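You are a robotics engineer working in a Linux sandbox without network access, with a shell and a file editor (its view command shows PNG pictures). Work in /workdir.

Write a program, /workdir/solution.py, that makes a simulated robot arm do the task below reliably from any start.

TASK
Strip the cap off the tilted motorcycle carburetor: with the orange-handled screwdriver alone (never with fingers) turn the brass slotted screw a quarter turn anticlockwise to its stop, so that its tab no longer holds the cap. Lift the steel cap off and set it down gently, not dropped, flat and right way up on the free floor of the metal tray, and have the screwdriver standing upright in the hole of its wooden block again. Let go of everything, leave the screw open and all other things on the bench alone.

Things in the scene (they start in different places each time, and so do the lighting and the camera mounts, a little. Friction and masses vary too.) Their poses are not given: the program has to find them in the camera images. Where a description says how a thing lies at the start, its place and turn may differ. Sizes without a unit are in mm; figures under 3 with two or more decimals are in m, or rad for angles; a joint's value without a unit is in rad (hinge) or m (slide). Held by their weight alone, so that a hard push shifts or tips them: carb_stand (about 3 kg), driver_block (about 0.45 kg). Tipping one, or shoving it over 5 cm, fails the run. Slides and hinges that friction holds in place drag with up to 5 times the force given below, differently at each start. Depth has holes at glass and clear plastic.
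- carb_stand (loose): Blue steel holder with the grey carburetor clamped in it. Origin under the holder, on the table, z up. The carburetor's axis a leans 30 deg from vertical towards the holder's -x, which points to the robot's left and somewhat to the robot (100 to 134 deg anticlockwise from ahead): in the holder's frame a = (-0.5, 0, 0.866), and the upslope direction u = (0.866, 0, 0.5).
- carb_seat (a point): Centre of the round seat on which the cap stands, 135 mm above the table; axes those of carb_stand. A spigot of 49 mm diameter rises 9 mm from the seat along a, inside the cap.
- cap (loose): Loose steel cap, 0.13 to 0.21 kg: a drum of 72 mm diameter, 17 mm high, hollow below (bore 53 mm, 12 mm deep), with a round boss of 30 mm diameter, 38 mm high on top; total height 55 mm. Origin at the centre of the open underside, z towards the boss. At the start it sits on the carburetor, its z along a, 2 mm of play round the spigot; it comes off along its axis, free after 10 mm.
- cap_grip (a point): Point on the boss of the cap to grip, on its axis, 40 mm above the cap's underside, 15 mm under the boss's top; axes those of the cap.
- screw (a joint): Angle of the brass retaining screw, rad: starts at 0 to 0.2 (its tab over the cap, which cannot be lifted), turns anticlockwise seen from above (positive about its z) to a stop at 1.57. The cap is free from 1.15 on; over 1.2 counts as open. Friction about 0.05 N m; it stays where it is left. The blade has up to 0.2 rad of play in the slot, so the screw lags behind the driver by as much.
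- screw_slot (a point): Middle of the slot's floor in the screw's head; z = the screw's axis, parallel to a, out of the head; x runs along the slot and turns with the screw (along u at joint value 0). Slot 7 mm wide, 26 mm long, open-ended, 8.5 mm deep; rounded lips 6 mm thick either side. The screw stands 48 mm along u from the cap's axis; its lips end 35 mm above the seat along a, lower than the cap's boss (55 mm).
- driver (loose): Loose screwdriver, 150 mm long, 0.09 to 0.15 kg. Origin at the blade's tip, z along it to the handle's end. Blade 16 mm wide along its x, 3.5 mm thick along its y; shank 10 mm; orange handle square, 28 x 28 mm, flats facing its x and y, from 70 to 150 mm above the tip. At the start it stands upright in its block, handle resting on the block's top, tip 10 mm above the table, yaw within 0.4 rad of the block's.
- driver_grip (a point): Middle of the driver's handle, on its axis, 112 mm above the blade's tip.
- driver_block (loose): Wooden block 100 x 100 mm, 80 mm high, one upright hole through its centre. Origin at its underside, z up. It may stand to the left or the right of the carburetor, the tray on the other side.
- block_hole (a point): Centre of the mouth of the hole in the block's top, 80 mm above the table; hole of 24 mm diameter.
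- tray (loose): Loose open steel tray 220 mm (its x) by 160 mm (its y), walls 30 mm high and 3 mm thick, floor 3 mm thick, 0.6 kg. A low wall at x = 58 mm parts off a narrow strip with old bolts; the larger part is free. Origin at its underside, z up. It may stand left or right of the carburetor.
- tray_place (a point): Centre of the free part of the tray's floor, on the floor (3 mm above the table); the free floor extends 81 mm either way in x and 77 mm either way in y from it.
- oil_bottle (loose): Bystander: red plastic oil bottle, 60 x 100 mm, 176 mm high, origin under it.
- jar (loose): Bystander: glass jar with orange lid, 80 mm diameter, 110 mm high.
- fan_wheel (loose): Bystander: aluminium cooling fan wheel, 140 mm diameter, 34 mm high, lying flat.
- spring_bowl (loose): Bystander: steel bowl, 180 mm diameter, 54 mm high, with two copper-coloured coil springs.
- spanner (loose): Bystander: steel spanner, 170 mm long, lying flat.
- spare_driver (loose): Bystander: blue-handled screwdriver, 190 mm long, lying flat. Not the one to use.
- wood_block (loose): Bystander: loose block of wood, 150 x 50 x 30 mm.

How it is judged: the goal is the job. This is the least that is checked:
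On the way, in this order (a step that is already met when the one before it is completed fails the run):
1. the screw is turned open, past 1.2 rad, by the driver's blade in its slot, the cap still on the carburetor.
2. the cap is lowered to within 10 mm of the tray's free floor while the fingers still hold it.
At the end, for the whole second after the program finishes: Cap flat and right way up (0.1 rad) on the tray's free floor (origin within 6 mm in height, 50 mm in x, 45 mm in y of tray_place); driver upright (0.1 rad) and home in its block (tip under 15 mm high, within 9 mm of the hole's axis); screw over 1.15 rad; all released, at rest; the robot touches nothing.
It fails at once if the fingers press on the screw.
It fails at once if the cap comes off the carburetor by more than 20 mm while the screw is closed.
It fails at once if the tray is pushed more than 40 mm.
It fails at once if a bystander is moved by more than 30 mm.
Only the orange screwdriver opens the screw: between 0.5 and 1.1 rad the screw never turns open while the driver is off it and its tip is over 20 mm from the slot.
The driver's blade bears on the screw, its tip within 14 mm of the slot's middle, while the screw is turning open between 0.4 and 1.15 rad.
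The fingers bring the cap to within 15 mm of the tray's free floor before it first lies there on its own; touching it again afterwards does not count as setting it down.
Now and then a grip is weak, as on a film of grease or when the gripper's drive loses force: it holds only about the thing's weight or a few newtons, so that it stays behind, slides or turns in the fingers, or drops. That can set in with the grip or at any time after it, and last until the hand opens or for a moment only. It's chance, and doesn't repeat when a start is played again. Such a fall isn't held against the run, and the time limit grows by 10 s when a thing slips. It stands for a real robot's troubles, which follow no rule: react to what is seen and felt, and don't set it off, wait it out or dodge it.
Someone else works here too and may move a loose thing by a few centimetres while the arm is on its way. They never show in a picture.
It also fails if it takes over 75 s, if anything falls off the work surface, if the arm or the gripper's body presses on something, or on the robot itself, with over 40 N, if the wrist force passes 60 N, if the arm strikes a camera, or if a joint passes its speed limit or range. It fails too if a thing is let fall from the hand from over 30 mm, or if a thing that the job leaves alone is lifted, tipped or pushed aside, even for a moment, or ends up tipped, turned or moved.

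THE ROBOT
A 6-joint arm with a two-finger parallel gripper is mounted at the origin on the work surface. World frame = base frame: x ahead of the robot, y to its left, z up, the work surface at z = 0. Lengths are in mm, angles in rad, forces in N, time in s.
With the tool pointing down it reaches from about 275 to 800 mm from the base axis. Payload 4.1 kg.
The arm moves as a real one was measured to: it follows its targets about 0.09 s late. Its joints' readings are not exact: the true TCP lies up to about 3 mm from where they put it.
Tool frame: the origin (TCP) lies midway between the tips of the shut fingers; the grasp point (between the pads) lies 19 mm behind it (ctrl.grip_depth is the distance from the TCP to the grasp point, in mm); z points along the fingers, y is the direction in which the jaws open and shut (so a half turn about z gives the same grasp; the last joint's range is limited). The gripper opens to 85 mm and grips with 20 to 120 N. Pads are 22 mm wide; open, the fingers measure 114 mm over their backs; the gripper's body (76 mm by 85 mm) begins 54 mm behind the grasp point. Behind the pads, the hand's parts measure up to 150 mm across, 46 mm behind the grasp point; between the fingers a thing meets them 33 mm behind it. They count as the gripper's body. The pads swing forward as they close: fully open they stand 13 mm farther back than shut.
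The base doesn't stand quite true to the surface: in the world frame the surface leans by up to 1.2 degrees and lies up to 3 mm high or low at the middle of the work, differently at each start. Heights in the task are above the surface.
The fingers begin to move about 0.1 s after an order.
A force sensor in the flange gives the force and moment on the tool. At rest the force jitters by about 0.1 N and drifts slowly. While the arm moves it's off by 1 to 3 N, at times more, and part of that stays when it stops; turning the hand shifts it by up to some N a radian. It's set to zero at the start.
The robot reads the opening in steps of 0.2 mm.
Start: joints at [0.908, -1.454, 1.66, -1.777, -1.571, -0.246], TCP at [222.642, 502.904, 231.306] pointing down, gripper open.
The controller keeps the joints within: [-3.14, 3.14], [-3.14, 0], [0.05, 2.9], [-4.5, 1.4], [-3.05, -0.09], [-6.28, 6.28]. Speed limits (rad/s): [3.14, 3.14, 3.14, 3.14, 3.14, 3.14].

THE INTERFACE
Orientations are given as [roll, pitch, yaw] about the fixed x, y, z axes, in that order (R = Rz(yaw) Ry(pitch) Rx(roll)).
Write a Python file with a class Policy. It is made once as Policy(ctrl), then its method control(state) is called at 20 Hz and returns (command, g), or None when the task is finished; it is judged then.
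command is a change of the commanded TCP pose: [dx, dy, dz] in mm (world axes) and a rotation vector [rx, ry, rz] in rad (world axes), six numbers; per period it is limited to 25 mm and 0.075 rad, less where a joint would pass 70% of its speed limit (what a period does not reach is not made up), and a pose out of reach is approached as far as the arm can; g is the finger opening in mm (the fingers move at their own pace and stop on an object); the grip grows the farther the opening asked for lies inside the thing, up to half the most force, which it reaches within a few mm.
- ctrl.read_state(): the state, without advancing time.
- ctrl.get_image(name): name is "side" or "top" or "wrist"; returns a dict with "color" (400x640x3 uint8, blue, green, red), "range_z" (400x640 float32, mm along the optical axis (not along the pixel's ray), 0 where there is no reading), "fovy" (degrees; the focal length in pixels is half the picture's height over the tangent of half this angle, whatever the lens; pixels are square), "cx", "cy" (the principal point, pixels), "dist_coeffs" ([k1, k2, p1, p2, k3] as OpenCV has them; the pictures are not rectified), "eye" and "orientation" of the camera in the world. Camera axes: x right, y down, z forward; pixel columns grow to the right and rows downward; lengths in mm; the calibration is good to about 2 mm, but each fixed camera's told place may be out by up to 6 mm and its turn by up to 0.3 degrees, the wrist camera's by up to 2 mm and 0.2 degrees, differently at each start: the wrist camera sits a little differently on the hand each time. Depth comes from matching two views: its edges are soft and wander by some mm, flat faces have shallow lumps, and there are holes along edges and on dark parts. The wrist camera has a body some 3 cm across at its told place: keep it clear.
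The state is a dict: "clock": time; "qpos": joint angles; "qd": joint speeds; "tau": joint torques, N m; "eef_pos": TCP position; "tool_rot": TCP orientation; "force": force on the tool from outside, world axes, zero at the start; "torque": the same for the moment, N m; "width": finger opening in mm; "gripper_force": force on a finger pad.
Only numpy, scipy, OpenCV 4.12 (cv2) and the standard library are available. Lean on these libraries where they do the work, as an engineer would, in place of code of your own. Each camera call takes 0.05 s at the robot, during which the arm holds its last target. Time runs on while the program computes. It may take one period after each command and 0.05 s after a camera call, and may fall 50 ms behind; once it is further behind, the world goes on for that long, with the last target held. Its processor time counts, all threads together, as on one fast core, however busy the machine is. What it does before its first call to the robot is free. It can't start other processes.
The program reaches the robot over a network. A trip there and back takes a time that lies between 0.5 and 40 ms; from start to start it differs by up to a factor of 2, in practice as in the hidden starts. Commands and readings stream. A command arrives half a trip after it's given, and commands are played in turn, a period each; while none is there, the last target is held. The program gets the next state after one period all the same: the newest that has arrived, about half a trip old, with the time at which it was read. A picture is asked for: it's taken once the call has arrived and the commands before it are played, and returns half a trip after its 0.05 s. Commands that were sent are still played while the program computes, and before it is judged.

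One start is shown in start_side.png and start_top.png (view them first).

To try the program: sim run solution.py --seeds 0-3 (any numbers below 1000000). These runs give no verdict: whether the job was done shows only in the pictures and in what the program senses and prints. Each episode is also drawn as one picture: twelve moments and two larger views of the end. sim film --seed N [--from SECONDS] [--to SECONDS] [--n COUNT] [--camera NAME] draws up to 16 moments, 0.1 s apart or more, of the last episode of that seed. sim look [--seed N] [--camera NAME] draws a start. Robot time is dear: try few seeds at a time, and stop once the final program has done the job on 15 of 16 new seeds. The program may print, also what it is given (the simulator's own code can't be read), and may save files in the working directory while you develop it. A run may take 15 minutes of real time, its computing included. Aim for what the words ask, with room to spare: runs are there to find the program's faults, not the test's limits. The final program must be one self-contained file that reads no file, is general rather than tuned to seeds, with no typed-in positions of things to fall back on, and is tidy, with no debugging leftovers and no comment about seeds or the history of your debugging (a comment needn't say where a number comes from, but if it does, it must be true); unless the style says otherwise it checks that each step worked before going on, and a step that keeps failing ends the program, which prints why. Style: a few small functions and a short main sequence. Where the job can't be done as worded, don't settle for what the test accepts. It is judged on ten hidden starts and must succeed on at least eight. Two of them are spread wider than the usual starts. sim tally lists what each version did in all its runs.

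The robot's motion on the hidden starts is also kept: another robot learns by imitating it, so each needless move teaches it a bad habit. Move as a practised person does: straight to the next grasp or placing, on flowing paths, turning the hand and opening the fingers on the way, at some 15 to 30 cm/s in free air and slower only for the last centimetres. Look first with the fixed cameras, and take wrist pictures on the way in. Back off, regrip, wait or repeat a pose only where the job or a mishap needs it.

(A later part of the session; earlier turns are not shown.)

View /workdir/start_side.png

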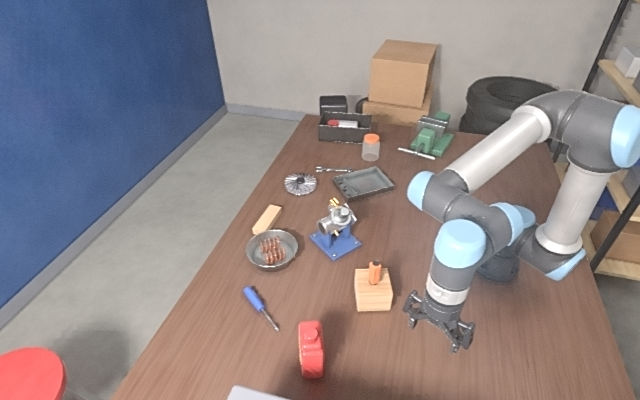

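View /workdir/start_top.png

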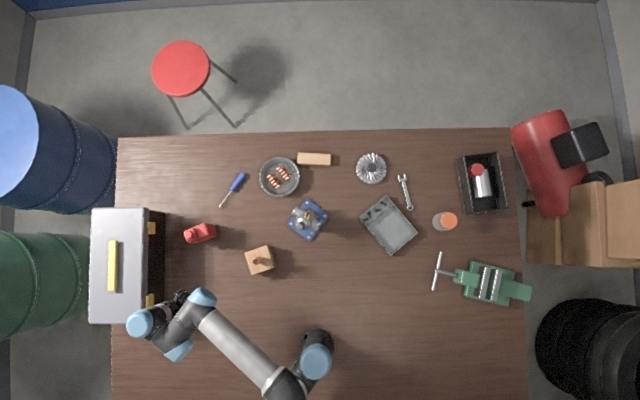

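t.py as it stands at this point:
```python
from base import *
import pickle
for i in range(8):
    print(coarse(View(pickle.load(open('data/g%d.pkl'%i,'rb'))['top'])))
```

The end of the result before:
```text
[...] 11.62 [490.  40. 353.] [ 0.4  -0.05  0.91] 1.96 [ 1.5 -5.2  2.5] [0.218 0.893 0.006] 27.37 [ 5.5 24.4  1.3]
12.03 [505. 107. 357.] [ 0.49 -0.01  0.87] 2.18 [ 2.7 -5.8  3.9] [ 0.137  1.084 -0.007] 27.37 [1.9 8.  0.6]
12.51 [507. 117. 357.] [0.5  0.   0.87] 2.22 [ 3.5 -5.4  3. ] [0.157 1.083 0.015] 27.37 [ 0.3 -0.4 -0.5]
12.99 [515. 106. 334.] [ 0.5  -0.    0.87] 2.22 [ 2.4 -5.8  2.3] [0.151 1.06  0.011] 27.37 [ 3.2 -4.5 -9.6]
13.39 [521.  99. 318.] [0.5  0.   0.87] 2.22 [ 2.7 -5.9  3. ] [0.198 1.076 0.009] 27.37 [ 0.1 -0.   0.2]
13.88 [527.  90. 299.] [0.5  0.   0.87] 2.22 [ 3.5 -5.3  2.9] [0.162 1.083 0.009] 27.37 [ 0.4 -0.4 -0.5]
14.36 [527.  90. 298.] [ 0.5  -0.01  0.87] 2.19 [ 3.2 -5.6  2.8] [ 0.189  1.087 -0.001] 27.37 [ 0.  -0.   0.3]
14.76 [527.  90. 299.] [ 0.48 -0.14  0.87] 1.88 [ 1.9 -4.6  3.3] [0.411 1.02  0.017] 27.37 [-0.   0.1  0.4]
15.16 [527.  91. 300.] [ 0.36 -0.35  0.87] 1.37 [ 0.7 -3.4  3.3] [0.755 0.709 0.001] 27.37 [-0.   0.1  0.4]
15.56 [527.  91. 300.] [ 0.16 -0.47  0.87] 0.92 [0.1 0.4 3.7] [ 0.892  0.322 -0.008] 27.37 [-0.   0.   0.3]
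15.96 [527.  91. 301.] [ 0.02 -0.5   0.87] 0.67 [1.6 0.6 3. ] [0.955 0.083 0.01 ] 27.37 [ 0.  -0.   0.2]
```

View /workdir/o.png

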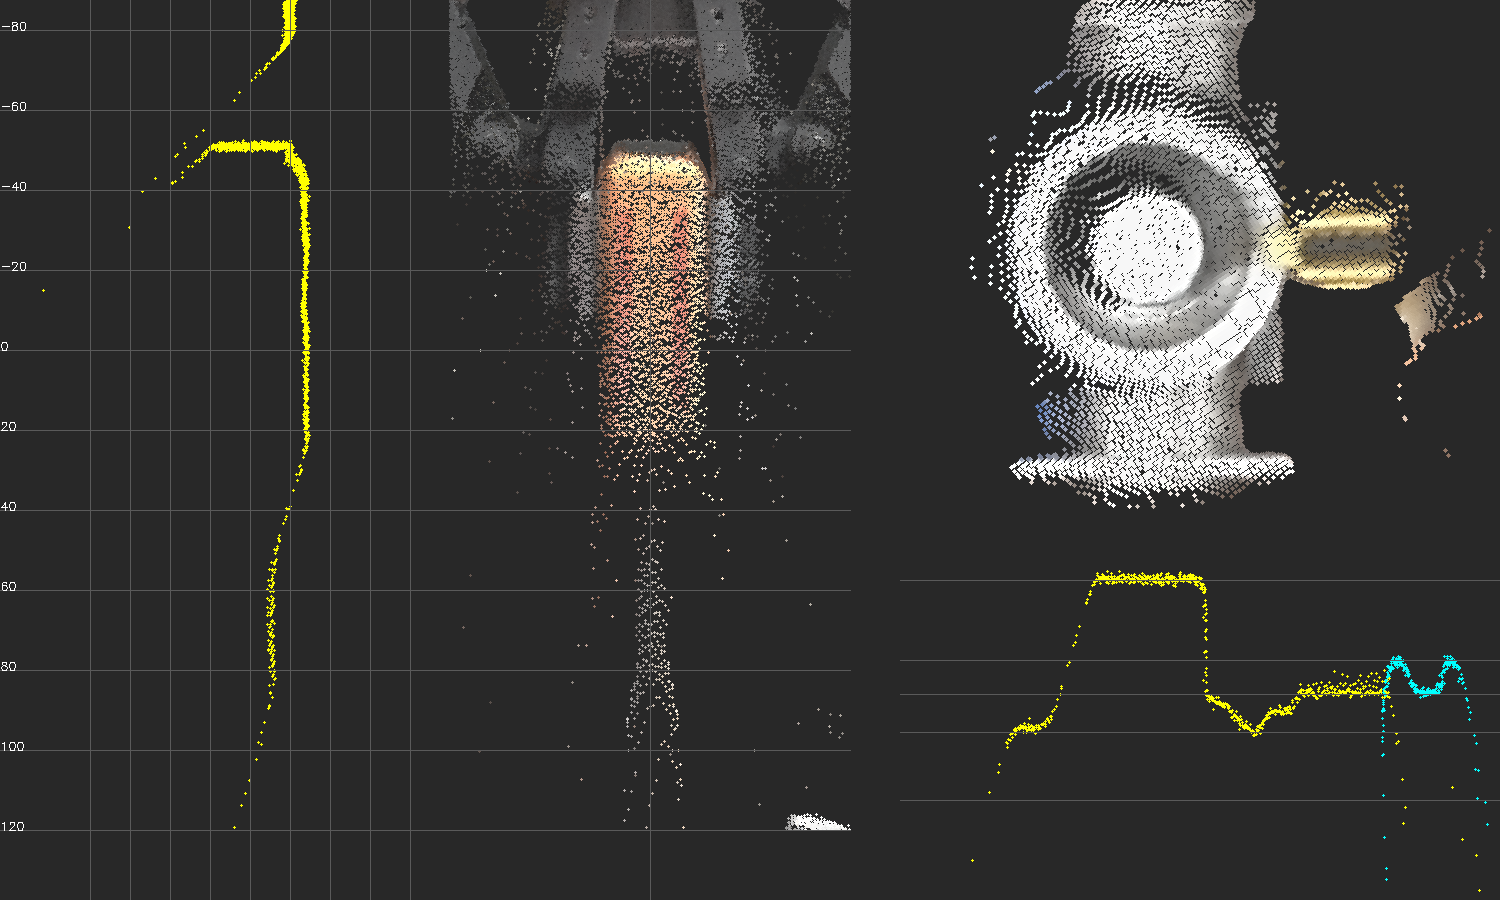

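```bash
cd /workdir; cat > solution.py <<'E'
"""Open the carburetor's screw with the driver, put the driver back, set the cap in the tray.

Lengths are in mm.  Poses are 4 x 4 matrices; the z axis of a thing points up, or out of it.
Motions are generators that yield one command per control period.
"""
from collections import deque

import cv2
import numpy as np
from scipy.interpolate import BSpline
from scipy.optimize import least_squares
from scipy.spatial import cKDTree
from scipy.spatial.transform import Rotation

DT = 0.05
FAST, NEAR, SLOW = 270.0, 130.0, 25.0       # mm/s: free air, closing in, making contact
TURN_RATE = 1.2                             # rad/s
OPEN, SHUT = 58.0, 8.0                      # finger openings asked for
TRIES = 4

HAND = np.diag([1.0, -1.0, -1.0, 1.0])      # the TCP, z pointing back along the hand
SENSOR_DEPTH = 180.0                        # from the TCP back to the force sensor
DRIVER_GRIP, CAP_GRIP = 102.0, 25.0         # TCP above the blade's tip, above the cap's underside
BLOCK_HEIGHT, HANDLE_START, DRIVER_LENGTH = 80.0, 70.0, 152.0
SEAT_HEIGHT, CAP_HEIGHT, LEAN = 135.0, 55.0, np.radians(30)
SCREW_OFFSET, SLOT_HEIGHT, SLOT_DEPTH = 48.0, 26.5, 8.5
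SCREW_STOP, SCREW_OPEN, BLADE_PLAY = 1.57, 1.35, 0.22

# Sections (x, z) through the driver and the cap, as far as the wrist camera sees them when held.
DRIVER_SECTION = [(-10, 152), (10, 152), (14, 144), (14, 74), (5, 48), (5, 18)]
CAP_SECTION = [(-15, 55), (15, 55), (15, 26), (26, 17), (36, 17), (36, 0)]


class Mishap(Exception):
    """A step did not work; it may be tried again."""


# ---------------------------------------------------------------- geometry

def unit(v):
    return v / np.linalg.norm(v)


def pose(rotation, origin):
    T = np.eye(4)
    T[:3, :3], T[:3, 3] = rotation, origin
    return T


def frame(origin, z, x):
    """Pose with the given z axis, its x axis as near to x as can be."""
    z = unit(np.asarray(z, float))
    y = unit(np.cross(z, x))
    return pose(np.column_stack([np.cross(y, z), y, z]), origin)


def moved(T, x=0.0, y=0.0, z=0.0, yaw=0.0, pitch=0.0):
    """T shifted, then turned, in its own axes."""
    return T @ pose(Rotation.from_euler("ZY", [yaw, pitch]).as_matrix(), [x, y, z])


def local(T, points):
    return (points - T[:3, 3]) @ T[:3, :3]


def world(T, points):
    return np.asarray(points) @ T[:3, :3].T + T[:3, 3]


def turn_between(A, B):
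    return Rotation.from_matrix(B[:3, :3] @ A[:3, :3].T).as_rotvec()


def distance(A, B):
    return np.linalg.norm(A[:3, 3] - B[:3, 3])


def nearest_turn(T, like, step):
    """T turned about its z by the multiple of step that brings it nearest to the pose like."""
    x, y, _ = T[:3, :3].T @ like[:3, 0]
    return moved(T, yaw=step * np.round(np.arctan2(y, x) / step))


def on_table(table, point, height, x):
    """Upright pose at the given height over the table, above or below point."""
    return frame(world(table, [*local(table, point)[:2], height]), table[:3, 2], x)


def seat_frame(origin, up, lean_direction):
    """The carburetor's axes: z along its leaning axis, x upslope."""
    return moved(frame(origin, up, -lean_direction), pitch=-LEAN)


# ---------------------------------------------------------------- vision

class Picture:
    """A colour and depth image with its camera's model."""

    def __init__(self, image):
        self.color, self.depth = image["color"], image["range_z"]
        focal = self.depth.shape[0] / 2 / np.tan(np.radians(image["fovy"]) / 2)
        self.K = np.array([[focal, 0, image["cx"]], [0, focal, image["cy"]], [0, 0, 1]])
        self.distortion = np.asarray(image["dist_coeffs"], float)
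        self.camera = pose(Rotation.from_euler("xyz", image["orientation"]).as_matrix(), image["eye"])

    def project(self, points):
        """Pixel columns, pixel rows and depths of world points."""
        k1, k2, p1, p2, k3 = self.distortion
        x, y, z = np.moveaxis(local(self.camera, points), -1, 0)
        x, y = (np.clip(c / np.maximum(z, 1.0), -1.5, 1.5) for c in (x, y))
        r2 = x * x + y * y
        radial = 1 + r2 * (k1 + r2 * (k2 + r2 * k3))
        u = x * radial + 2 * p1 * x * y + p2 * (r2 + 2 * x * x)
        v = y * radial + 2 * p2 * x * y + p1 * (r2 + 2 * y * y)
        return u * self.K[0, 0] + self.K[0, 2], v * self.K[1, 1] + self.K[1, 2], z

    def points(self, centre, radius, stride=1):
        """World points seen within radius of centre, and their colours."""
        u, v, z = self.project(centre)
        reach = 1.3 * radius * self.K[0, 0] / max(z, 1.0)
        rows, cols = np.nonzero(self.depth[::stride, ::stride])
        rows, cols = rows * stride, cols * stride
        keep = (abs(cols - u) < reach) & (abs(rows - v) < reach)
        rows, cols = rows[keep], cols[keep]
        if not len(rows):
            raise Mishap("the camera does not see the place it should")
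        rays = cv2.undistortPoints(np.float32([cols, rows]).T[:, None], self.K, self.distortion)[:, 0]
        points = world(self.camera, np.c_[rays, np.ones(len(rays))] * self.depth[rows, cols, None])
        keep = np.linalg.norm(points - centre, axis=1) < radius
        return points[keep], self.color[rows, cols][keep].astype(np.float32)

    def sheet(self, plane, half, step):
        """The picture laid onto a square of plane: colours, and how far behind it things lie."""
        x, y = grid(half, step)
        u, v, z = self.project(world(plane, np.dstack([x, y, 0 * x])))
        u, v = np.float32(u), np.float32(v)
        depth = cv2.remap(self.depth, u, v, cv2.INTER_NEAREST)
        color = cv2.remap(self.color, u, v, cv2.INTER_LINEAR).astype(np.float32)
        return color, np.where(depth > 0, depth - z, np.nan)


def grid(half, step):
    axis = np.arange(-round(half / step), round(half / step) + 1) * step
    return np.meshgrid(axis, axis)


def box(x, y, half_x, half_y):
    return (abs(x) <= half_x) & (abs(y) <= half_y)


def redness(color):
    blue, green, red = np.moveaxis(color + 1.0, -1, 0)
    return 3 * (red - (blue + green) / 2) / (blue + green + red)


def match(evidence, plane, step, shape, half, angles):
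    """Pose in plane at which the weights shape(x, y) agree best with a sheet, and the agreement."""
    x, y = grid(half, step)
    best = (-np.inf,)
    for angle in angles:
        c, s = np.cos(angle), np.sin(angle)
        weights = np.float32(shape(c * x + s * y, c * y - s * x))
        scores = cv2.matchTemplate(np.float32(evidence), weights / abs(weights).sum(), cv2.TM_CCORR)
        _, score, _, at = cv2.minMaxLoc(scores)
        best = max(best, (score, angle, at))
    score, angle, at = best
    dx, dy = (np.array(at) - (len(scores) - 1) / 2) * step
    return moved(plane, dx, dy, yaw=angle), score


def fit_plane(points, plane, bands):
    """The plane refitted to the points that lie within ever narrower bands round it."""
    for band in bands:
        p = local(plane, points)
        p = p[abs(p[:, 2]) < band]
        if len(p) < 50:
            raise Mishap("a flat face is not where it should be")
        a, b, c = np.linalg.lstsq(np.c_[p[:, :2], np.ones(len(p))], p[:, 2], rcond=None)[0]
        plane = plane @ frame([0, 0, c], [-a, -b, 1], [1, 0, 0])
    return plane


def levelled(picture, plane, radius, band):
    """The plane shifted along its z onto the face that is seen near its origin."""
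    heights = local(plane, picture.points(plane[:3, 3], radius, 2)[0])[:, 2]
    heights = heights[abs(heights) < band]
    if len(heights) < 20:
        raise Mishap("a flat face is not where it should be")
    return moved(plane, z=np.median(heights))


def find_block(picture, guess, reach, step):
    """Pose of the hole's mouth: the middle of a square wooden face at the block's height."""
    def shape(x, y):
        return 2.0 * box(x, y, 50, 50) * (np.hypot(x, y) > 12) - box(x, y, 62, 62)

    color, behind = picture.sheet(guess, reach + 80, step)
    face = (abs(behind) < 6 + step) & (color[..., 2] > color[..., 0])
    evidence = 1.0 * face - (behind > 6 + step)
    hole, score = match(evidence, guess, step, shape, 80, np.radians(np.arange(-45, 45, 5)))
    if score < 0.4:
        raise Mishap("the driver's block is not to be seen")
    return hole


def find_handle(picture, hole):
    """Pose of the driver that stands in the block (but for quarter turns), or None."""
    top = moved(hole, z=DRIVER_LENGTH - HANDLE_START)
    p = local(top, picture.points(top[:3, 3], 45)[0])
    p = p[(np.hypot(p[:, 0], p[:, 1]) < 30) & (abs(p[:, 2]) < 12)]
    if len(p) < 80:
        return None
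    end = np.percentile(p[:, 2], 75)
    (x, y), _, angle = cv2.minAreaRect(np.float32(p[p[:, 2] > end - 9, :2]))
    return moved(top, x, y, end - DRIVER_LENGTH, yaw=np.radians(angle))


def find_stand(points, colors, table):
    """Rough pose of the seat, from the two highest parts over the blue holder: boss and screw."""
    p = local(table, points)
    blue = p[(redness(colors) < -0.2) & (p[:, 2] < 60), :2]
    high = p[(abs(p[:, 2] - 175) < 35) & (redness(colors) < 0.35)]
    if len(blue) < 20 or len(high) < 20:
        raise Mishap("the carburetor is not to be seen")
    support = cKDTree(blue).query_ball_point(high[:, :2], 80, return_length=True)
    high = high[np.linalg.norm(high[:, :2] - high[support.argmax(), :2], axis=1) < 85]
    high = high[high[:, 2] > np.percentile(high[:, 2], 90) - 14, :2]
    axis = np.linalg.svd(high - high.mean(axis=0), full_matrices=False)[2][0]
    axis *= np.sign(axis[1])                # the carburetor leans to the robot's left
    origin = world(table, [*(high.mean(axis=0) - 4 * axis), SEAT_HEIGHT])
    return seat_frame(origin, table[:3, 2], table[:3, :2] @ axis)


def find_seat(points, guess, up):
    """Pose of the cap on the carburetor, from its boss's top and the screw's head beside it."""
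    seat = guess
    for _ in range(3):
        p = local(seat, points)
        p = p[(np.hypot(p[:, 0], p[:, 1]) < 90) & (p[:, 2] > 0) & (p[:, 2] < 85)]
        if len(p) < 300:
            raise Mishap("the carburetor is not to be seen")
        boss = p[p[:, 2] > np.sort(p[:, 2])[-100] - 3.5]
        centre = np.r_[cv2.minEnclosingCircle(np.float32(boss[:, :2]))[0], np.median(boss[:, 2])]
        p = p - centre
        head = p[(abs(np.hypot(p[:, 0], p[:, 1]) - 51) < 13) & (abs(p[:, 2] + 23) < 7)]
        if len(head) < 40:
            raise Mishap("the screw is not to be seen")
        across = np.median(head[:, 1])
        lean = world(seat, centre) - world(seat, centre + [SCREW_OFFSET, across, -20])
        seat = moved(seat_frame(world(seat, centre), up, lean), z=-CAP_HEIGHT)
    return seat


def find_slot(picture, seat):
    """Pose of the slot's floor and the screw's angle: a dark strip between two brass lips."""
    def shape(x, y):
        lips = box(x, abs(y) - 6.5, 13, 3)
        ends = box(abs(x) - 15, abs(y) - 7.5, 2, 2)
        return 1.0 * lips - 1.7 * box(x, y, 13, 3.5) - 1.0 * ends

    middle = moved(seat, x=SCREW_OFFSET, z=SLOT_HEIGHT + SLOT_DEPTH / 2)
    color, behind = picture.sheet(middle, 27, 0.5)
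    yellow = np.clip(color[..., 1] - color[..., 0], 0, None)
    bright = color[..., 1:].mean(axis=2) * (abs(behind) < 10)
    evidence = yellow / max(np.percentile(yellow, 95), 1) + bright / max(np.percentile(bright, 95), 1)
    slot, _ = match(evidence, middle, 0.5, shape, 20, np.arange(-0.3, 1.9, 0.15))
    angle = turn_between(middle, slot) @ middle[:3, 2]
    slot, score = match(evidence, middle, 0.5, shape, 20, angle + np.arange(-0.1, 0.11, 0.025))
    if score < 0.12:
        raise Mishap("the screw's slot is not to be seen")
    return moved(slot, z=-SLOT_DEPTH / 2), turn_between(middle, slot) @ middle[:3, 2]


def find_tray(picture, guess, reach, angles):
    """Pose of the tray's underside: a grey oblong on the reddish bench."""
    def shape(x, y):
        return 2.0 * box(x, y, 112, 82) - box(x, y, 136, 106)

    step, plane = 4.0, moved(guess, z=15)
    color, behind = picture.sheet(plane, reach + 170, step)
    red, low = redness(color), abs(behind) < 45
    if low.sum() < 500:
        raise Mishap("the tray is not to be seen")
    bench = np.percentile(red[low], 75)
    evidence = np.clip(2.0 - 4 * red / max(bench, 0.1), -1, 1) * low
    tray, score = match(evidence, plane, step, shape, 170, angles)
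    if score < 0.2:
        raise Mishap("the tray is not to be seen")
    return moved(tray, z=-15)


def with_strip_ahead(picture, tray):
    """The tray's pose turned so that its x points to the strip with the dark bolts."""
    gray = picture.sheet(moved(tray, z=6), 100, 2.0)[0].mean(axis=2)
    x, y = grid(100, 2.0)
    spread = [gray[box(x - side * 72, y, 22, 60)].std() for side in (1, -1)]
    return tray if spread[0] > spread[1] else moved(tray, yaw=np.pi)


def fit_held(picture, hand, section, grip):
    """Pose in the hand of a held thing, which may have slid or swung between the pads."""
    corners = np.array(section, float)
    outline = np.vstack([np.linspace(a, b, int(4 * np.linalg.norm(b - a)))
                         for a, b in zip(corners, corners[1:])])
    tree = cKDTree(outline - [0, grip + 19])
    p = local(hand, picture.points(hand[:3, 3], 90)[0])
    p = p[(abs(p[:, 1]) < 3) & (p[:, 2] < 58)][:, [0, 2]] - [0, 19]
    p = p[np.unique(np.round(p / 1.5), axis=0, return_index=True)[1]]
    if len(p) < 30:
        raise Mishap("nothing is to be seen in the hand")

    def misfit(q):
        c, s = np.cos(q[2]), np.sin(q[2])
        return np.minimum(tree.query((p - q[:2]) @ [[c, s], [-s, c]], distance_upper_bound=6)[0], 6)

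    starts = [(0, z, pitch) for z in range(-36, 13, 6) for pitch in np.arange(-0.72, 0.73, 0.08)]
    start = min(starts, key=lambda q: misfit(np.array(q)).sum())
    x, z, pitch = least_squares(misfit, np.add(start, 1e-3), loss="cauchy", f_scale=0.7,
                                x_scale=[1, 1, 0.02], max_nfev=25).x
    return moved(moved(np.eye(4), x, 0, z + 19, pitch=pitch), z=-grip - 19)


def read_handle(picture, driver):
    """How far to the side the held handle appears, and whether it shows a striped flat."""
    face = moved(driver, x=12, z=95, pitch=np.pi / 2)
    color, _ = picture.sheet(face, 20, 0.25)
    y = grid(20, 0.25)[1][:, 0]
    profile = np.median(color, axis=1)
    warmth = profile[:, 2] - profile[:, 0]
    orange = y[warmth > 0.5 * np.median(warmth[abs(y) < 10])]
    if len(orange) < 60:
        raise Mishap("the handle is not to be seen in the hand")
    side = (orange[0] + orange[-1]) / 2
    green = profile[:, 1] / profile[:, 2]
    stripes, between = green[abs(abs(y - side) - 6.5) < 1].mean(), green[abs(y - side) < 3].mean()
    return side, stripes < 0.93 * between


# ---------------------------------------------------------------- motion

class Arm:
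    """Leads the hand, or the thing in it, along paths that a moving average keeps smooth."""

    def __init__(self, state):
        self.state = state
        self.sent = self.hand()
        self.recent = deque([self.sent] * 6, maxlen=6)
        self.opening = OPEN
        self.held = np.eye(4)               # pose in the hand of the thing that is led
        self.least_width = 0.0              # fingers closer than this have lost it
        self.tare()

    def hand(self):
        rotation = Rotation.from_euler("xyz", self.state["tool_rot"]).as_matrix()
        return pose(rotation, self.state["eef_pos"]) @ HAND

    def actual(self):
        return self.hand() @ self.held

    def aim(self):
        return self.recent[-1] @ self.held

    def tare(self):
        self.force_zero, self.torque_zero = self.state["force"], self.state["torque"]

    def force(self):
        return self.state["force"] - self.force_zero

    def torque(self):
        return self.state["torque"] - self.torque_zero

    def side_force(self):
        """Sideways force on the held thing's end, from the moment, which drifts less than the force."""
        lever = (self.actual()[:3, 3] - moved(self.hand(), z=SENSOR_DEPTH)[:3, 3]) / 1000
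        return np.cross(self.torque(), lever) / (lever @ lever)

    def step(self, aim=None):
        if self.state["width"] < self.least_width:
            raise Mishap("the fingers have lost their hold")
        self.recent.append(self.recent[-1] if aim is None else aim @ np.linalg.inv(self.held))
        poses = np.array(self.recent)
        target = pose(Rotation.from_matrix(poses[:, :3, :3]).mean().as_matrix(), poses[:, :3, 3].mean(axis=0))
        command = np.r_[target[:3, 3] - self.sent[:3, 3], turn_between(self.sent, target)]
        self.sent = target
        return command, self.opening

    def wait(self, periods):
        for _ in range(periods):
            yield self.step()

    def halt(self):
        """Stop where the hand is now."""
        self.recent.extend([self.hand()] * len(self.recent))

    def move(self, goal, speed, via=(), rate=TURN_RATE, until=None, give=0.0, settle=0):
        """Lead the thing to goal on a curve that via shapes; True if until() cut it short.

        It yields to sideways forces by give (mm per N and period).
        """
        start = self.aim()
        controls = np.array([start[:3, 3], *via, goal[:3, 3]])
        degree = min(2, len(controls) - 1)
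        knots = np.r_[[0] * degree, np.linspace(0, 1, len(controls) - degree + 1), [1] * degree]
        curve = BSpline(knots, controls, degree)(np.linspace(0, 1, 200))
        along = np.r_[0, np.cumsum(np.linalg.norm(np.diff(curve, axis=0), axis=1) + 1e-9)]
        turn = turn_between(start, goal)
        periods = int(np.ceil(max(along[-1] / speed, np.linalg.norm(turn) / rate) / DT))
        yielded = np.zeros(3)
        for share in np.r_[np.linspace(0, 1, periods + 1)[1:], [1] * settle]:
            if until and until():
                self.halt()
                return True
            if give:
                push = self.side_force()
                nudge = give * push * max(0.0, 1 - 2.0 / (np.linalg.norm(push) + 1e-9))
                yielded += nudge
                self.recent.extend([pose(np.eye(3), nudge) @ T for T in self.recent])
            origin = [np.interp(share * along[-1], along, c) for c in curve.T] + yielded
            yield self.step(pose(Rotation.from_rotvec(share * turn).as_matrix() @ start[:3, :3], origin))
        return False

    def press(self, goal, speed, limit, give=0.0, settle=0):
        """Move straight to goal; True if a force of over limit along its z axis stopped it."""
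        return (yield from self.move(goal, speed, give=give, settle=settle,
                                     until=lambda: abs(self.force() @ goal[:3, 2]) > limit))

    def grip(self, size):
        """Close the fingers on a thing of the given size."""
        self.opening = SHUT
        widths = deque(maxlen=3)
        for _ in range(30):
            yield self.step()
            widths.append(self.state["width"])
            if max(widths) < size + 8 and np.ptp(widths) < 0.3:
                break
        if abs(self.state["width"] - size) > 4:
            raise Mishap("the fingers did not close on the thing")
        self.least_width = size - 8

    def release(self):
        self.opening, self.held, self.least_width = OPEN, np.eye(4), 0.0
        for _ in range(20):
            if self.state["width"] > OPEN - 16:
                break
            yield self.step()


# ---------------------------------------------------------------- the job

class Policy:
    def __init__(self, ctrl):
        self.ctrl = ctrl
        self.arm = None
        self.program = self.main()
        self.camera_side = 0.0              # the wrist camera's mounting error across the fingers
        self.table = self.hole = self.seat = self.slot = self.tray = self.screw_angle = None
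        self.clutter = None

    def control(self, state):
        self.arm = self.arm or Arm(state)
        self.arm.state = state
        return next(self.program, None)

    def main(self):
        try:
            for step in (self.survey, self.open_screw, self.stow_driver, self.move_cap):
                yield from self.attempt(step)
        except Mishap as mishap:
            print("Giving up:", mishap)

    def attempt(self, step):
        for _ in range(TRIES):
            try:
                return (yield from step())
            except Mishap as mishap:
                print(f"{self.arm.state['clock']:.1f} s, {step.__name__}: {mishap}")
                raise
        raise Mishap(f"{step.__name__} failed {TRIES} times")

    # ------------------------------------------------------------ looking

    def look(self):
        """A wrist picture, and where the hand was when it was taken."""
        picture = Picture(self.ctrl.get_image("wrist"))
        hand = picture.camera @ self.hand_from_camera
        picture.camera[:3, 3] -= self.camera_side * hand[:3, 1]
        return picture, hand

    def survey(self):
        """Find the table, and roughly everything on it, from where the arm starts."""
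        top, wrist = Picture(self.ctrl.get_image("top")), Picture(self.ctrl.get_image("wrist"))
        self.hand_from_camera = np.linalg.inv(wrist.camera) @ self.arm.hand()
        middle = pose(np.eye(3), [500, 0, 0])
        seen = fit_plane(top.points(middle[:3, 3], 450, 3)[0], middle, (35, 12, 6))
        top.depth = top.depth * np.float32(top.camera[2, 3] / (top.camera[2, 3] - seen[2, 3]))
        self.table = frame(middle[:3, 3], seen[:3, 2], middle[:3, 0])
        points, colors = top.points(middle[:3, 3], 650)
        self.hole = find_block(top, moved(self.table, z=BLOCK_HEIGHT), 500, 5.0)
        self.seat = find_stand(points, colors, self.table)
        self.clutter = points[abs(local(self.table, points)[:, 2] - 130) < 90]
        self.top = top
        yield from ()

    def see_block(self, picture):
        hole = levelled(picture, self.hole, 90, 12)
        self.hole = find_block(picture, hole, 66, 1.5)

    def see_handle(self):
        picture, _ = self.look()
        self.see_block(picture)
        driver = find_handle(picture, self.hole)
        if driver is None:
            raise Mishap("the driver is not in its block")
        return moved(nearest_turn(driver, self.arm.aim(), np.pi / 2), z=DRIVER_GRIP)

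    def see_held_driver(self, picture, hand):
        held = fit_held(picture, hand, DRIVER_SECTION, DRIVER_GRIP)
        side, striped = read_handle(picture, hand @ held)
        self.camera_side += side
        picture.camera[:3, 3] -= side * hand[:3, 1]
        self.arm.held = moved(held, yaw=np.pi / 2 * striped)

    def see_seat(self, picture, hand):
        points, _ = picture.points(moved(self.seat, z=35)[:3, 3], 110)
        beyond = local(hand @ self.arm.held, points)[:, 2] < -8
        self.seat = find_seat(points[beyond], self.seat, self.table[:3, 2])

    def see_slot(self):
        picture, hand = self.look()
        self.see_held_driver(picture, hand)
        yield self.arm.step()
        self.see_seat(picture, hand)
        self.slot, self.screw_angle = find_slot(picture, self.seat)

    # ------------------------------------------------------------ moving

    def close_in(self, goal, see, far, near, rise=0.0):
        """Swing over to goal and come down its z axis to near, correcting it by see() on the way."""
        arm = self.arm
        via = [moved(arm.aim(), z=rise)[:3, 3]] if rise else []
        yield from arm.move(moved(goal, z=far), FAST, via + [moved(goal, z=far + 35)[:3, 3]])
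        goal = yield from see()
        for _ in range(TRIES):
            yield from arm.move(moved(goal, z=near), NEAR, [moved(goal, z=near + 10)[:3, 3]]
                                if local(goal, arm.aim()[:3, 3])[2] > near + 20 else [])
            before, goal = goal, (yield from see())
            if distance(before, goal) < 6:
                return goal
        raise Mishap("the goal does not keep still")

    def fetch_driver(self):
        arm = self.arm

        def see():
            yield from ()
            return self.see_handle()

        guess = moved(nearest_turn(self.hole, arm.aim(), np.pi / 2), z=DRIVER_GRIP - HANDLE_START)
        grasp = yield from self.close_in(guess, see, 115, 58)
        arm.tare()
        if (yield from arm.move(grasp, NEAR, [moved(grasp, z=45)[:3, 3]], settle=2,
                                until=lambda: arm.force() @ grasp[:3, 2] > 12)):
            raise Mishap("the fingers met something on the way to the handle")
        yield from arm.grip(28)
        arm.held = moved(np.eye(4), z=-DRIVER_GRIP)
        yield from arm.move(moved(arm.aim(), z=HANDLE_START + 15), 180)
        self.see_held_driver(*self.look())

    def blade_pose(self, slot):
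        """Of the two ways to set the blade in the slot, the one that turns the wrist least."""
        hand_midway = moved(slot, yaw=0.5) @ np.linalg.inv(self.arm.held)
        return slot if hand_midway[:3, 0] @ self.arm.recent[-1][:3, 0] > -0.5 else moved(slot, yaw=np.pi)

    def open_screw(self):
        arm = self.arm
        yield from self.fetch_driver()

        def see():
            yield from self.see_slot()
            return nearest_turn(self.slot, arm.aim(), np.pi)

        guess = self.blade_pose(moved(self.seat, x=SCREW_OFFSET, z=SLOT_HEIGHT, yaw=0.1))
        slot = yield from self.close_in(guess, see, 75, 24, rise=110)
        yield from arm.move(moved(slot, z=SLOT_DEPTH + 3), 60)
        arm.tare()
        if (yield from arm.press(moved(slot, z=1.5), SLOW, 10, give=0.03, settle=4)):
            raise Mishap("the blade did not go into the slot")
        yield from self.turn_screw()
        yield from arm.move(moved(arm.aim(), z=3, yaw=-0.12), SLOW, give=0.03)
        yield from arm.move(moved(arm.aim(), z=62), NEAR)
        yield from self.see_slot()
        if self.screw_angle < SCREW_OPEN:
            raise Mishap(f"the screw stands at {self.screw_angle:.2f} rad only")

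    def turn_screw(self):
        """Turn briskly, then creep until the moment rises at the stop."""
        arm = self.arm
        axis, drag = arm.aim()[:3, 2], []

        def jammed():
            drag.append(-arm.torque() @ axis)
            return drag[-1] > 0.7

        brisk = max(SCREW_STOP - self.screw_angle + BLADE_PLAY - 0.15, 0.05)
        if not (yield from arm.move(moved(arm.aim(), yaw=brisk), SLOW, rate=0.9, until=jammed, give=0.03)):
            limit = np.percentile(drag, 80) + 0.15
            yield from arm.move(moved(arm.aim(), yaw=0.4), SLOW, rate=0.25, give=0.03,
                                until=lambda: -arm.torque() @ axis > limit)

    def stow_driver(self):
        arm = self.arm

        def see():
            picture, hand = self.look()
            self.see_held_driver(picture, hand)
            yield arm.step()
            self.see_block(picture)
            return frame(self.hole[:3, 3], self.table[:3, 2], facing @ arm.held[:3, 0])

        facing = on_table(self.table, self.hole[:3, 3], 0, self.cap_grasp()[:3, 0] + arm.recent[-1][:3, 0])[:3, :3]
        guess = frame(self.hole[:3, 3], self.table[:3, 2], facing @ arm.held[:3, 0])
        hole = yield from self.close_in(guess, see, 85, 25, rise=30)
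        arm.tare()
        if (yield from arm.press(moved(hole, z=-8), 80, 10)) or \
                (yield from arm.press(moved(hole, z=-HANDLE_START + 6), NEAR, 10)):
            raise Mishap("the blade did not go down the hole")
        yield from arm.press(moved(hole, z=-HANDLE_START + 0.5), SLOW, 6, settle=4)
        yield from arm.release()
        yield from arm.move(moved(arm.aim(), z=68), 180)
        self.see_handle()

    def cap_grasp(self):
        """The fingers close across the slope, which keeps them clear of the screw."""
        return nearest_turn(moved(self.seat, z=CAP_GRIP), self.arm.recent[-1], np.pi)

    def move_cap(self):
        arm = self.arm

        def see():
            yield from ()
            self.see_seat(*self.look())
            return self.cap_grasp()

        grasp = yield from self.close_in(self.cap_grasp(), see, 95, 42, rise=50)
        arm.tare()
        if (yield from arm.move(grasp, 90, [moved(grasp, z=30)[:3, 3]], settle=2,
                                until=lambda: arm.force() @ grasp[:3, 2] > 12)):
            raise Mishap("the fingers met something on the way to the cap")
        yield from arm.grip(30)
        arm.held = moved(np.eye(4), z=-CAP_GRIP)
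        if (yield from arm.press(moved(arm.aim(), z=14), 50, 18)):
            raise Mishap("the cap does not come off")
        yield from arm.move(moved(arm.aim(), z=30), NEAR)
        self.tray = with_strip_ahead(self.top, find_tray(self.top, self.table, 480, np.radians(np.arange(0, 180, 10))))

        def place():
            return on_table(self.table, moved(self.tray, x=-26)[:3, 3], local(self.table, self.tray[:3, 3])[2] + 3, arm.aim()[:3, 0])

        def see():
            picture, hand = self.look()
            arm.held = fit_held(picture, hand, CAP_SECTION, CAP_GRIP)
            yield arm.step()
            self.tray = find_tray(picture, self.tray, 70, np.radians(np.arange(-24, 25, 6)))
            return levelled(picture, place(), 70, 12)

        spot = yield from self.close_in(place(), see, 120, 50, rise=75)
        yield from arm.move(moved(spot, z=6), NEAR)
        yield from arm.press(moved(spot, z=3), SLOW, 20)
        arm.tare()
        yield from arm.press(moved(spot, z=-5), 12, 4, settle=4)
        yield from arm.release()
        yield from arm.move(moved(arm.aim(), z=70), NEAR, settle=6)
        self.look()
E
cat > wrap.py <<'E'

# ---- development logging
import pickle as _pk, time as _tm, os as _os
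_P=Policy
class _C:
    def __init__(s,c,o): s.c=c;s.o=o
    def get_image(s,n):
        im=s.c.get_image(n);o=s.o
        o.pics.append(dict(name=n,im=im,st=o.arm.state,where=_where(),held=o.arm.held.copy(),side=o.camera_side,
            **{k:getattr(o,k,None) for k in('table','hole','seat','slot','tray','screw_angle','cap','driver','hand_from_camera')}))
        return im
    def __getattr__(s,k): return getattr(s.c,k)
def _where():
    import sys;f=sys._getframe();n=[]
    while f: n.append(f.f_code.co_name);f=f.f_back
    return [x for x in n[::-1] if x not in('_where','get_image','control','main','attempt','look')][-5:]
def _stack(g):
    n=[]
    while g is not None and hasattr(g,'gi_frame') and g.gi_frame: n.append('%s:%d'%(g.gi_code.co_name,g.gi_frame.f_lineno));g=g.gi_yieldfrom
    return n[2:]
class Policy(_P):
    def __init__(s,c):
        s.pics=[];s.log=[];_P.__init__(s,_C(c,s))
    def control(s,st):
        r=None;t=_tm.process_time()
        try:
            r=_P.control(s,st)
            if r is not None and 'FAULT' in globals(): r=FAULT(s,st,r)
        finally:
            s.log.append(dict(st,sent=s.arm.sent,held=s.arm.held,at=_stack(s.program),cpu=_tm.process_time()-t,g=s.arm.opening,f0=s.arm.force_zero,m0=s.arm.torque_zero))
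            if r is None or st['clock']>73 and len(s.log)%40==0:
                key='%d'%round(s.pics[0]['im']['eye'][2]*100)
                _pk.dump((s.log,s.pics),open('/workdir/data/r%s.pkl'%key,'wb'));print('log',key,'screw',s.screw_angle,'side %.2f'%s.camera_side)
        return r
E
cat > run.sh <<'E'
cd /workdir; cat solution.py wrap.py $2 > dev.py; sim run dev.py --seeds $1
E
cat > t.py <<'E'
from solution import *
import pickle,time
np.set_printoptions(precision=2,suppress=True,linewidth=160)
class C:
    def __init__(s,d):s.d=d
    def get_image(s,n):return s.d[n]
ims=[]
for i in range(8):
    d=pickle.load(open('data/g%d.pkl'%i,'rb'));p=Policy(C(d));p.arm=Arm(d['st']);t=time.time();list(p.survey());t1=time.time()
    tr=with_strip_ahead(p.top, find_tray(p.top, p.table, 480, np.radians(np.arange(0, 180, 10))))
    print(i,round(t1-t,3),round(time.time()-t1,3),p.hole[:3,3],p.seat[:3,3],np.degrees(np.arctan2(p.seat[1,2],p.seat[0,2])).round(),tr[:3,3])
    im=cv2.resize(p.top.color,None,fx=2,fy=2,interpolation=cv2.INTER_CUBIC)
    def poly(T,pts):
        u,v,_=p.top.project(world(T,pts));cv2.polylines(im,[np.int32(np.c_[u,v]*2+1)],True,(0,255,0))
    poly(p.hole,[(50,50,0),(-50,50,0),(-50,-50,0),(50,-50,0)]);poly(tr,[(58,80,30),(-110,80,30),(-110,-80,30),(58,-80,30)]);poly(p.seat,[(0,0,55),(48,0,35)])
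    ims.append(im[280:620,360:940])
cv2.imwrite('o.png',np.vstack([np.hstack((ims+[ims[0]*0])[i:i+3]) for i in(0,3,6)]))
log,pics=pickle.load(open('data/e1521.pkl','rb'));D={p[0]:p for p in pics}
H=None;hole=pose(np.eye(3),[430,-235,80]);up=unit(np.array([0,-.01,1]));seat=seat_frame([560,80,135],up,np.array([-.4,.9,0]))
for t,im,a,b in pics[1:]:
    if t=='side':continue
    P=Picture(im);t0=time.time()
    if H is None:H=np.linalg.inv(P.camera)@Arm(a).hand()
    hand=P.camera@H
    if t[0]!='s':
        h=find_block(P,levelled(P,hole,90,12),66,1.5);d=find_handle(P,h);print(t,h[:3,3],None if d is None else (d[:3,3],np.arctan2(d[1,0],d[0,0])%(np.pi/2)),time.time()-t0)
    if t[0] in 'sl':
        t0=time.time();held=fit_held(P,hand,DRIVER_SECTION,DRIVER_GRIP);print('  held',held[:3,3],held[0,2].round(3),read_handle(P,hand@held),time.time()-t0)
    if t[0]=='s':
        t0=time.time();pts,_=P.points(moved(seat,z=35)[:3,3],110);s=find_seat(pts[local(hand@held,pts)[:,2]<-8],seat,up);sl,an=find_slot(P,s)
        print(t,s[:3,3],np.degrees(np.arctan2(s[1,2],s[0,2])),sl[:3,3],local(s,sl[:3,3]),an,time.time()-t0)
E
OMP_NUM_THREADS=1 python3 t.py
```

View /workdir/o.png

```text
0 0.127 0.074 [506.13 354.74  81.05] [551.54 118.87 134.66] 122.0 [ 567.99 -236.     -1.71]
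1 0.126 0.078 [ 424.75 -236.15   76.31] [575.14  73.77 136.33] 97.0 [584.   259.97   4.07]
2 0.268 0.075 [ 416.03 -215.09   80.83] [615.   -28.08 133.5 ] 110.0 [392.01 332.     1.77]
3 0.211 0.076 [ 504.99 -276.56   74.44] [615.81 125.53 137.58] 118.0 [368.   427.91   8.6 ]
4 0.18 0.079 [455.73 410.42  78.24] [600.55  76.76 133.69] 95.0 [ 468.   -232.      1.51]
5 0.196 0.076 [418.71 303.78  83.29] [526.83  -5.2  135.39] 97.0 [ 408.01 -231.95   -5.  ]
6 0.198 0.076 [ 480.49 -365.09   79.72] [614.37  47.53 134.36] 140.0 [424.   332.     0.83]
7 0.178 0.071 [ 510.77 -334.48   82.04] [592.8   52.74 133.78] 112.0 [556.   343.99  -2.73]
b290 [ 425.5  -239.5    83.54] (array([ 425.41, -240.64,   13.56]), np.float64(1.19923648572284)) 0.18830132484436035
bmove [ 425.5  -241.     83.44] (array([ 424.75, -241.51,   13.26]), np.float64(1.0378280178494808)) 0.22846317291259766
b200 [ 425.5  -241.     83.35] (array([ 425.39, -241.42,   13.27]), np.float64(1.1052310271427326)) 0.2481069564819336
pre [ 425.5  -239.5    83.02] (array([ 419.91, -246.48,   12.97]), np.float64(0.07324392077504051)) 0.23353981971740723
grip [ 425.5  -239.5    83.06] (array([ 421.64, -244.96,   13.63]), np.float64(1.0088624791483702)) 0.19663786888122559
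liftmove [ 424.  -239.5   83.3] (array([ 421.58, -240.15,   22.85]), np.float64(1.1628021783236293)) 0.18572521209716797
  held [   0.32    0.   -101.62] -0.002 (np.float64(-0.875), np.True_) 0.08470010757446289
lift [ 425.5  -241.     83.56] None 0.17299342155456543
  held [   0.34    0.   -101.85] -0.002 (np.float64(0.0), np.True_) 0.07962250709533691
  held [   0.31    0.   -101.8 ] -0.001 (np.float64(-0.875), np.True_) 0.08006572723388672
s90 [577.64  55.04 158.31] 117.2136351354309 [586.09  22.24 207.44] [53.  -7.  26.5] 1.2750000000000001 0.14489197731018066
  held [   0.45    0.   -101.77] -0.002 (np.float64(-1.0), np.True_) 0.09259295463562012
smove [576.7   56.64 157.3 ] 115.55897527488764 [590.85  24.8  207.44] [55.  -0.5 26.5] 0.9750000000000001 0.1487898826599121
  held [   0.42    0.   -101.85] -0.002 (np.float64(-1.125), np.True_) 0.08360481262207031
Traceback (most recent call last):
  File "/workdir/t.py", line 30, in <module>
    t0=time.time();pts,_=P.points(moved(seat,z=35)[:3,3],110);s=find_seat(pts[local(hand@held,pts)[:,2]<-8],seat,up);sl,an=find_slot(P,s)
                                                                                                                           ~~~~~~~~~^^^^^
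  File "/workdir/solution.py", line 270, in find_slot
    raise Mishap("the screw's slot is not to be seen")
solution.Mishap: the screw's slot is not to be seen
```

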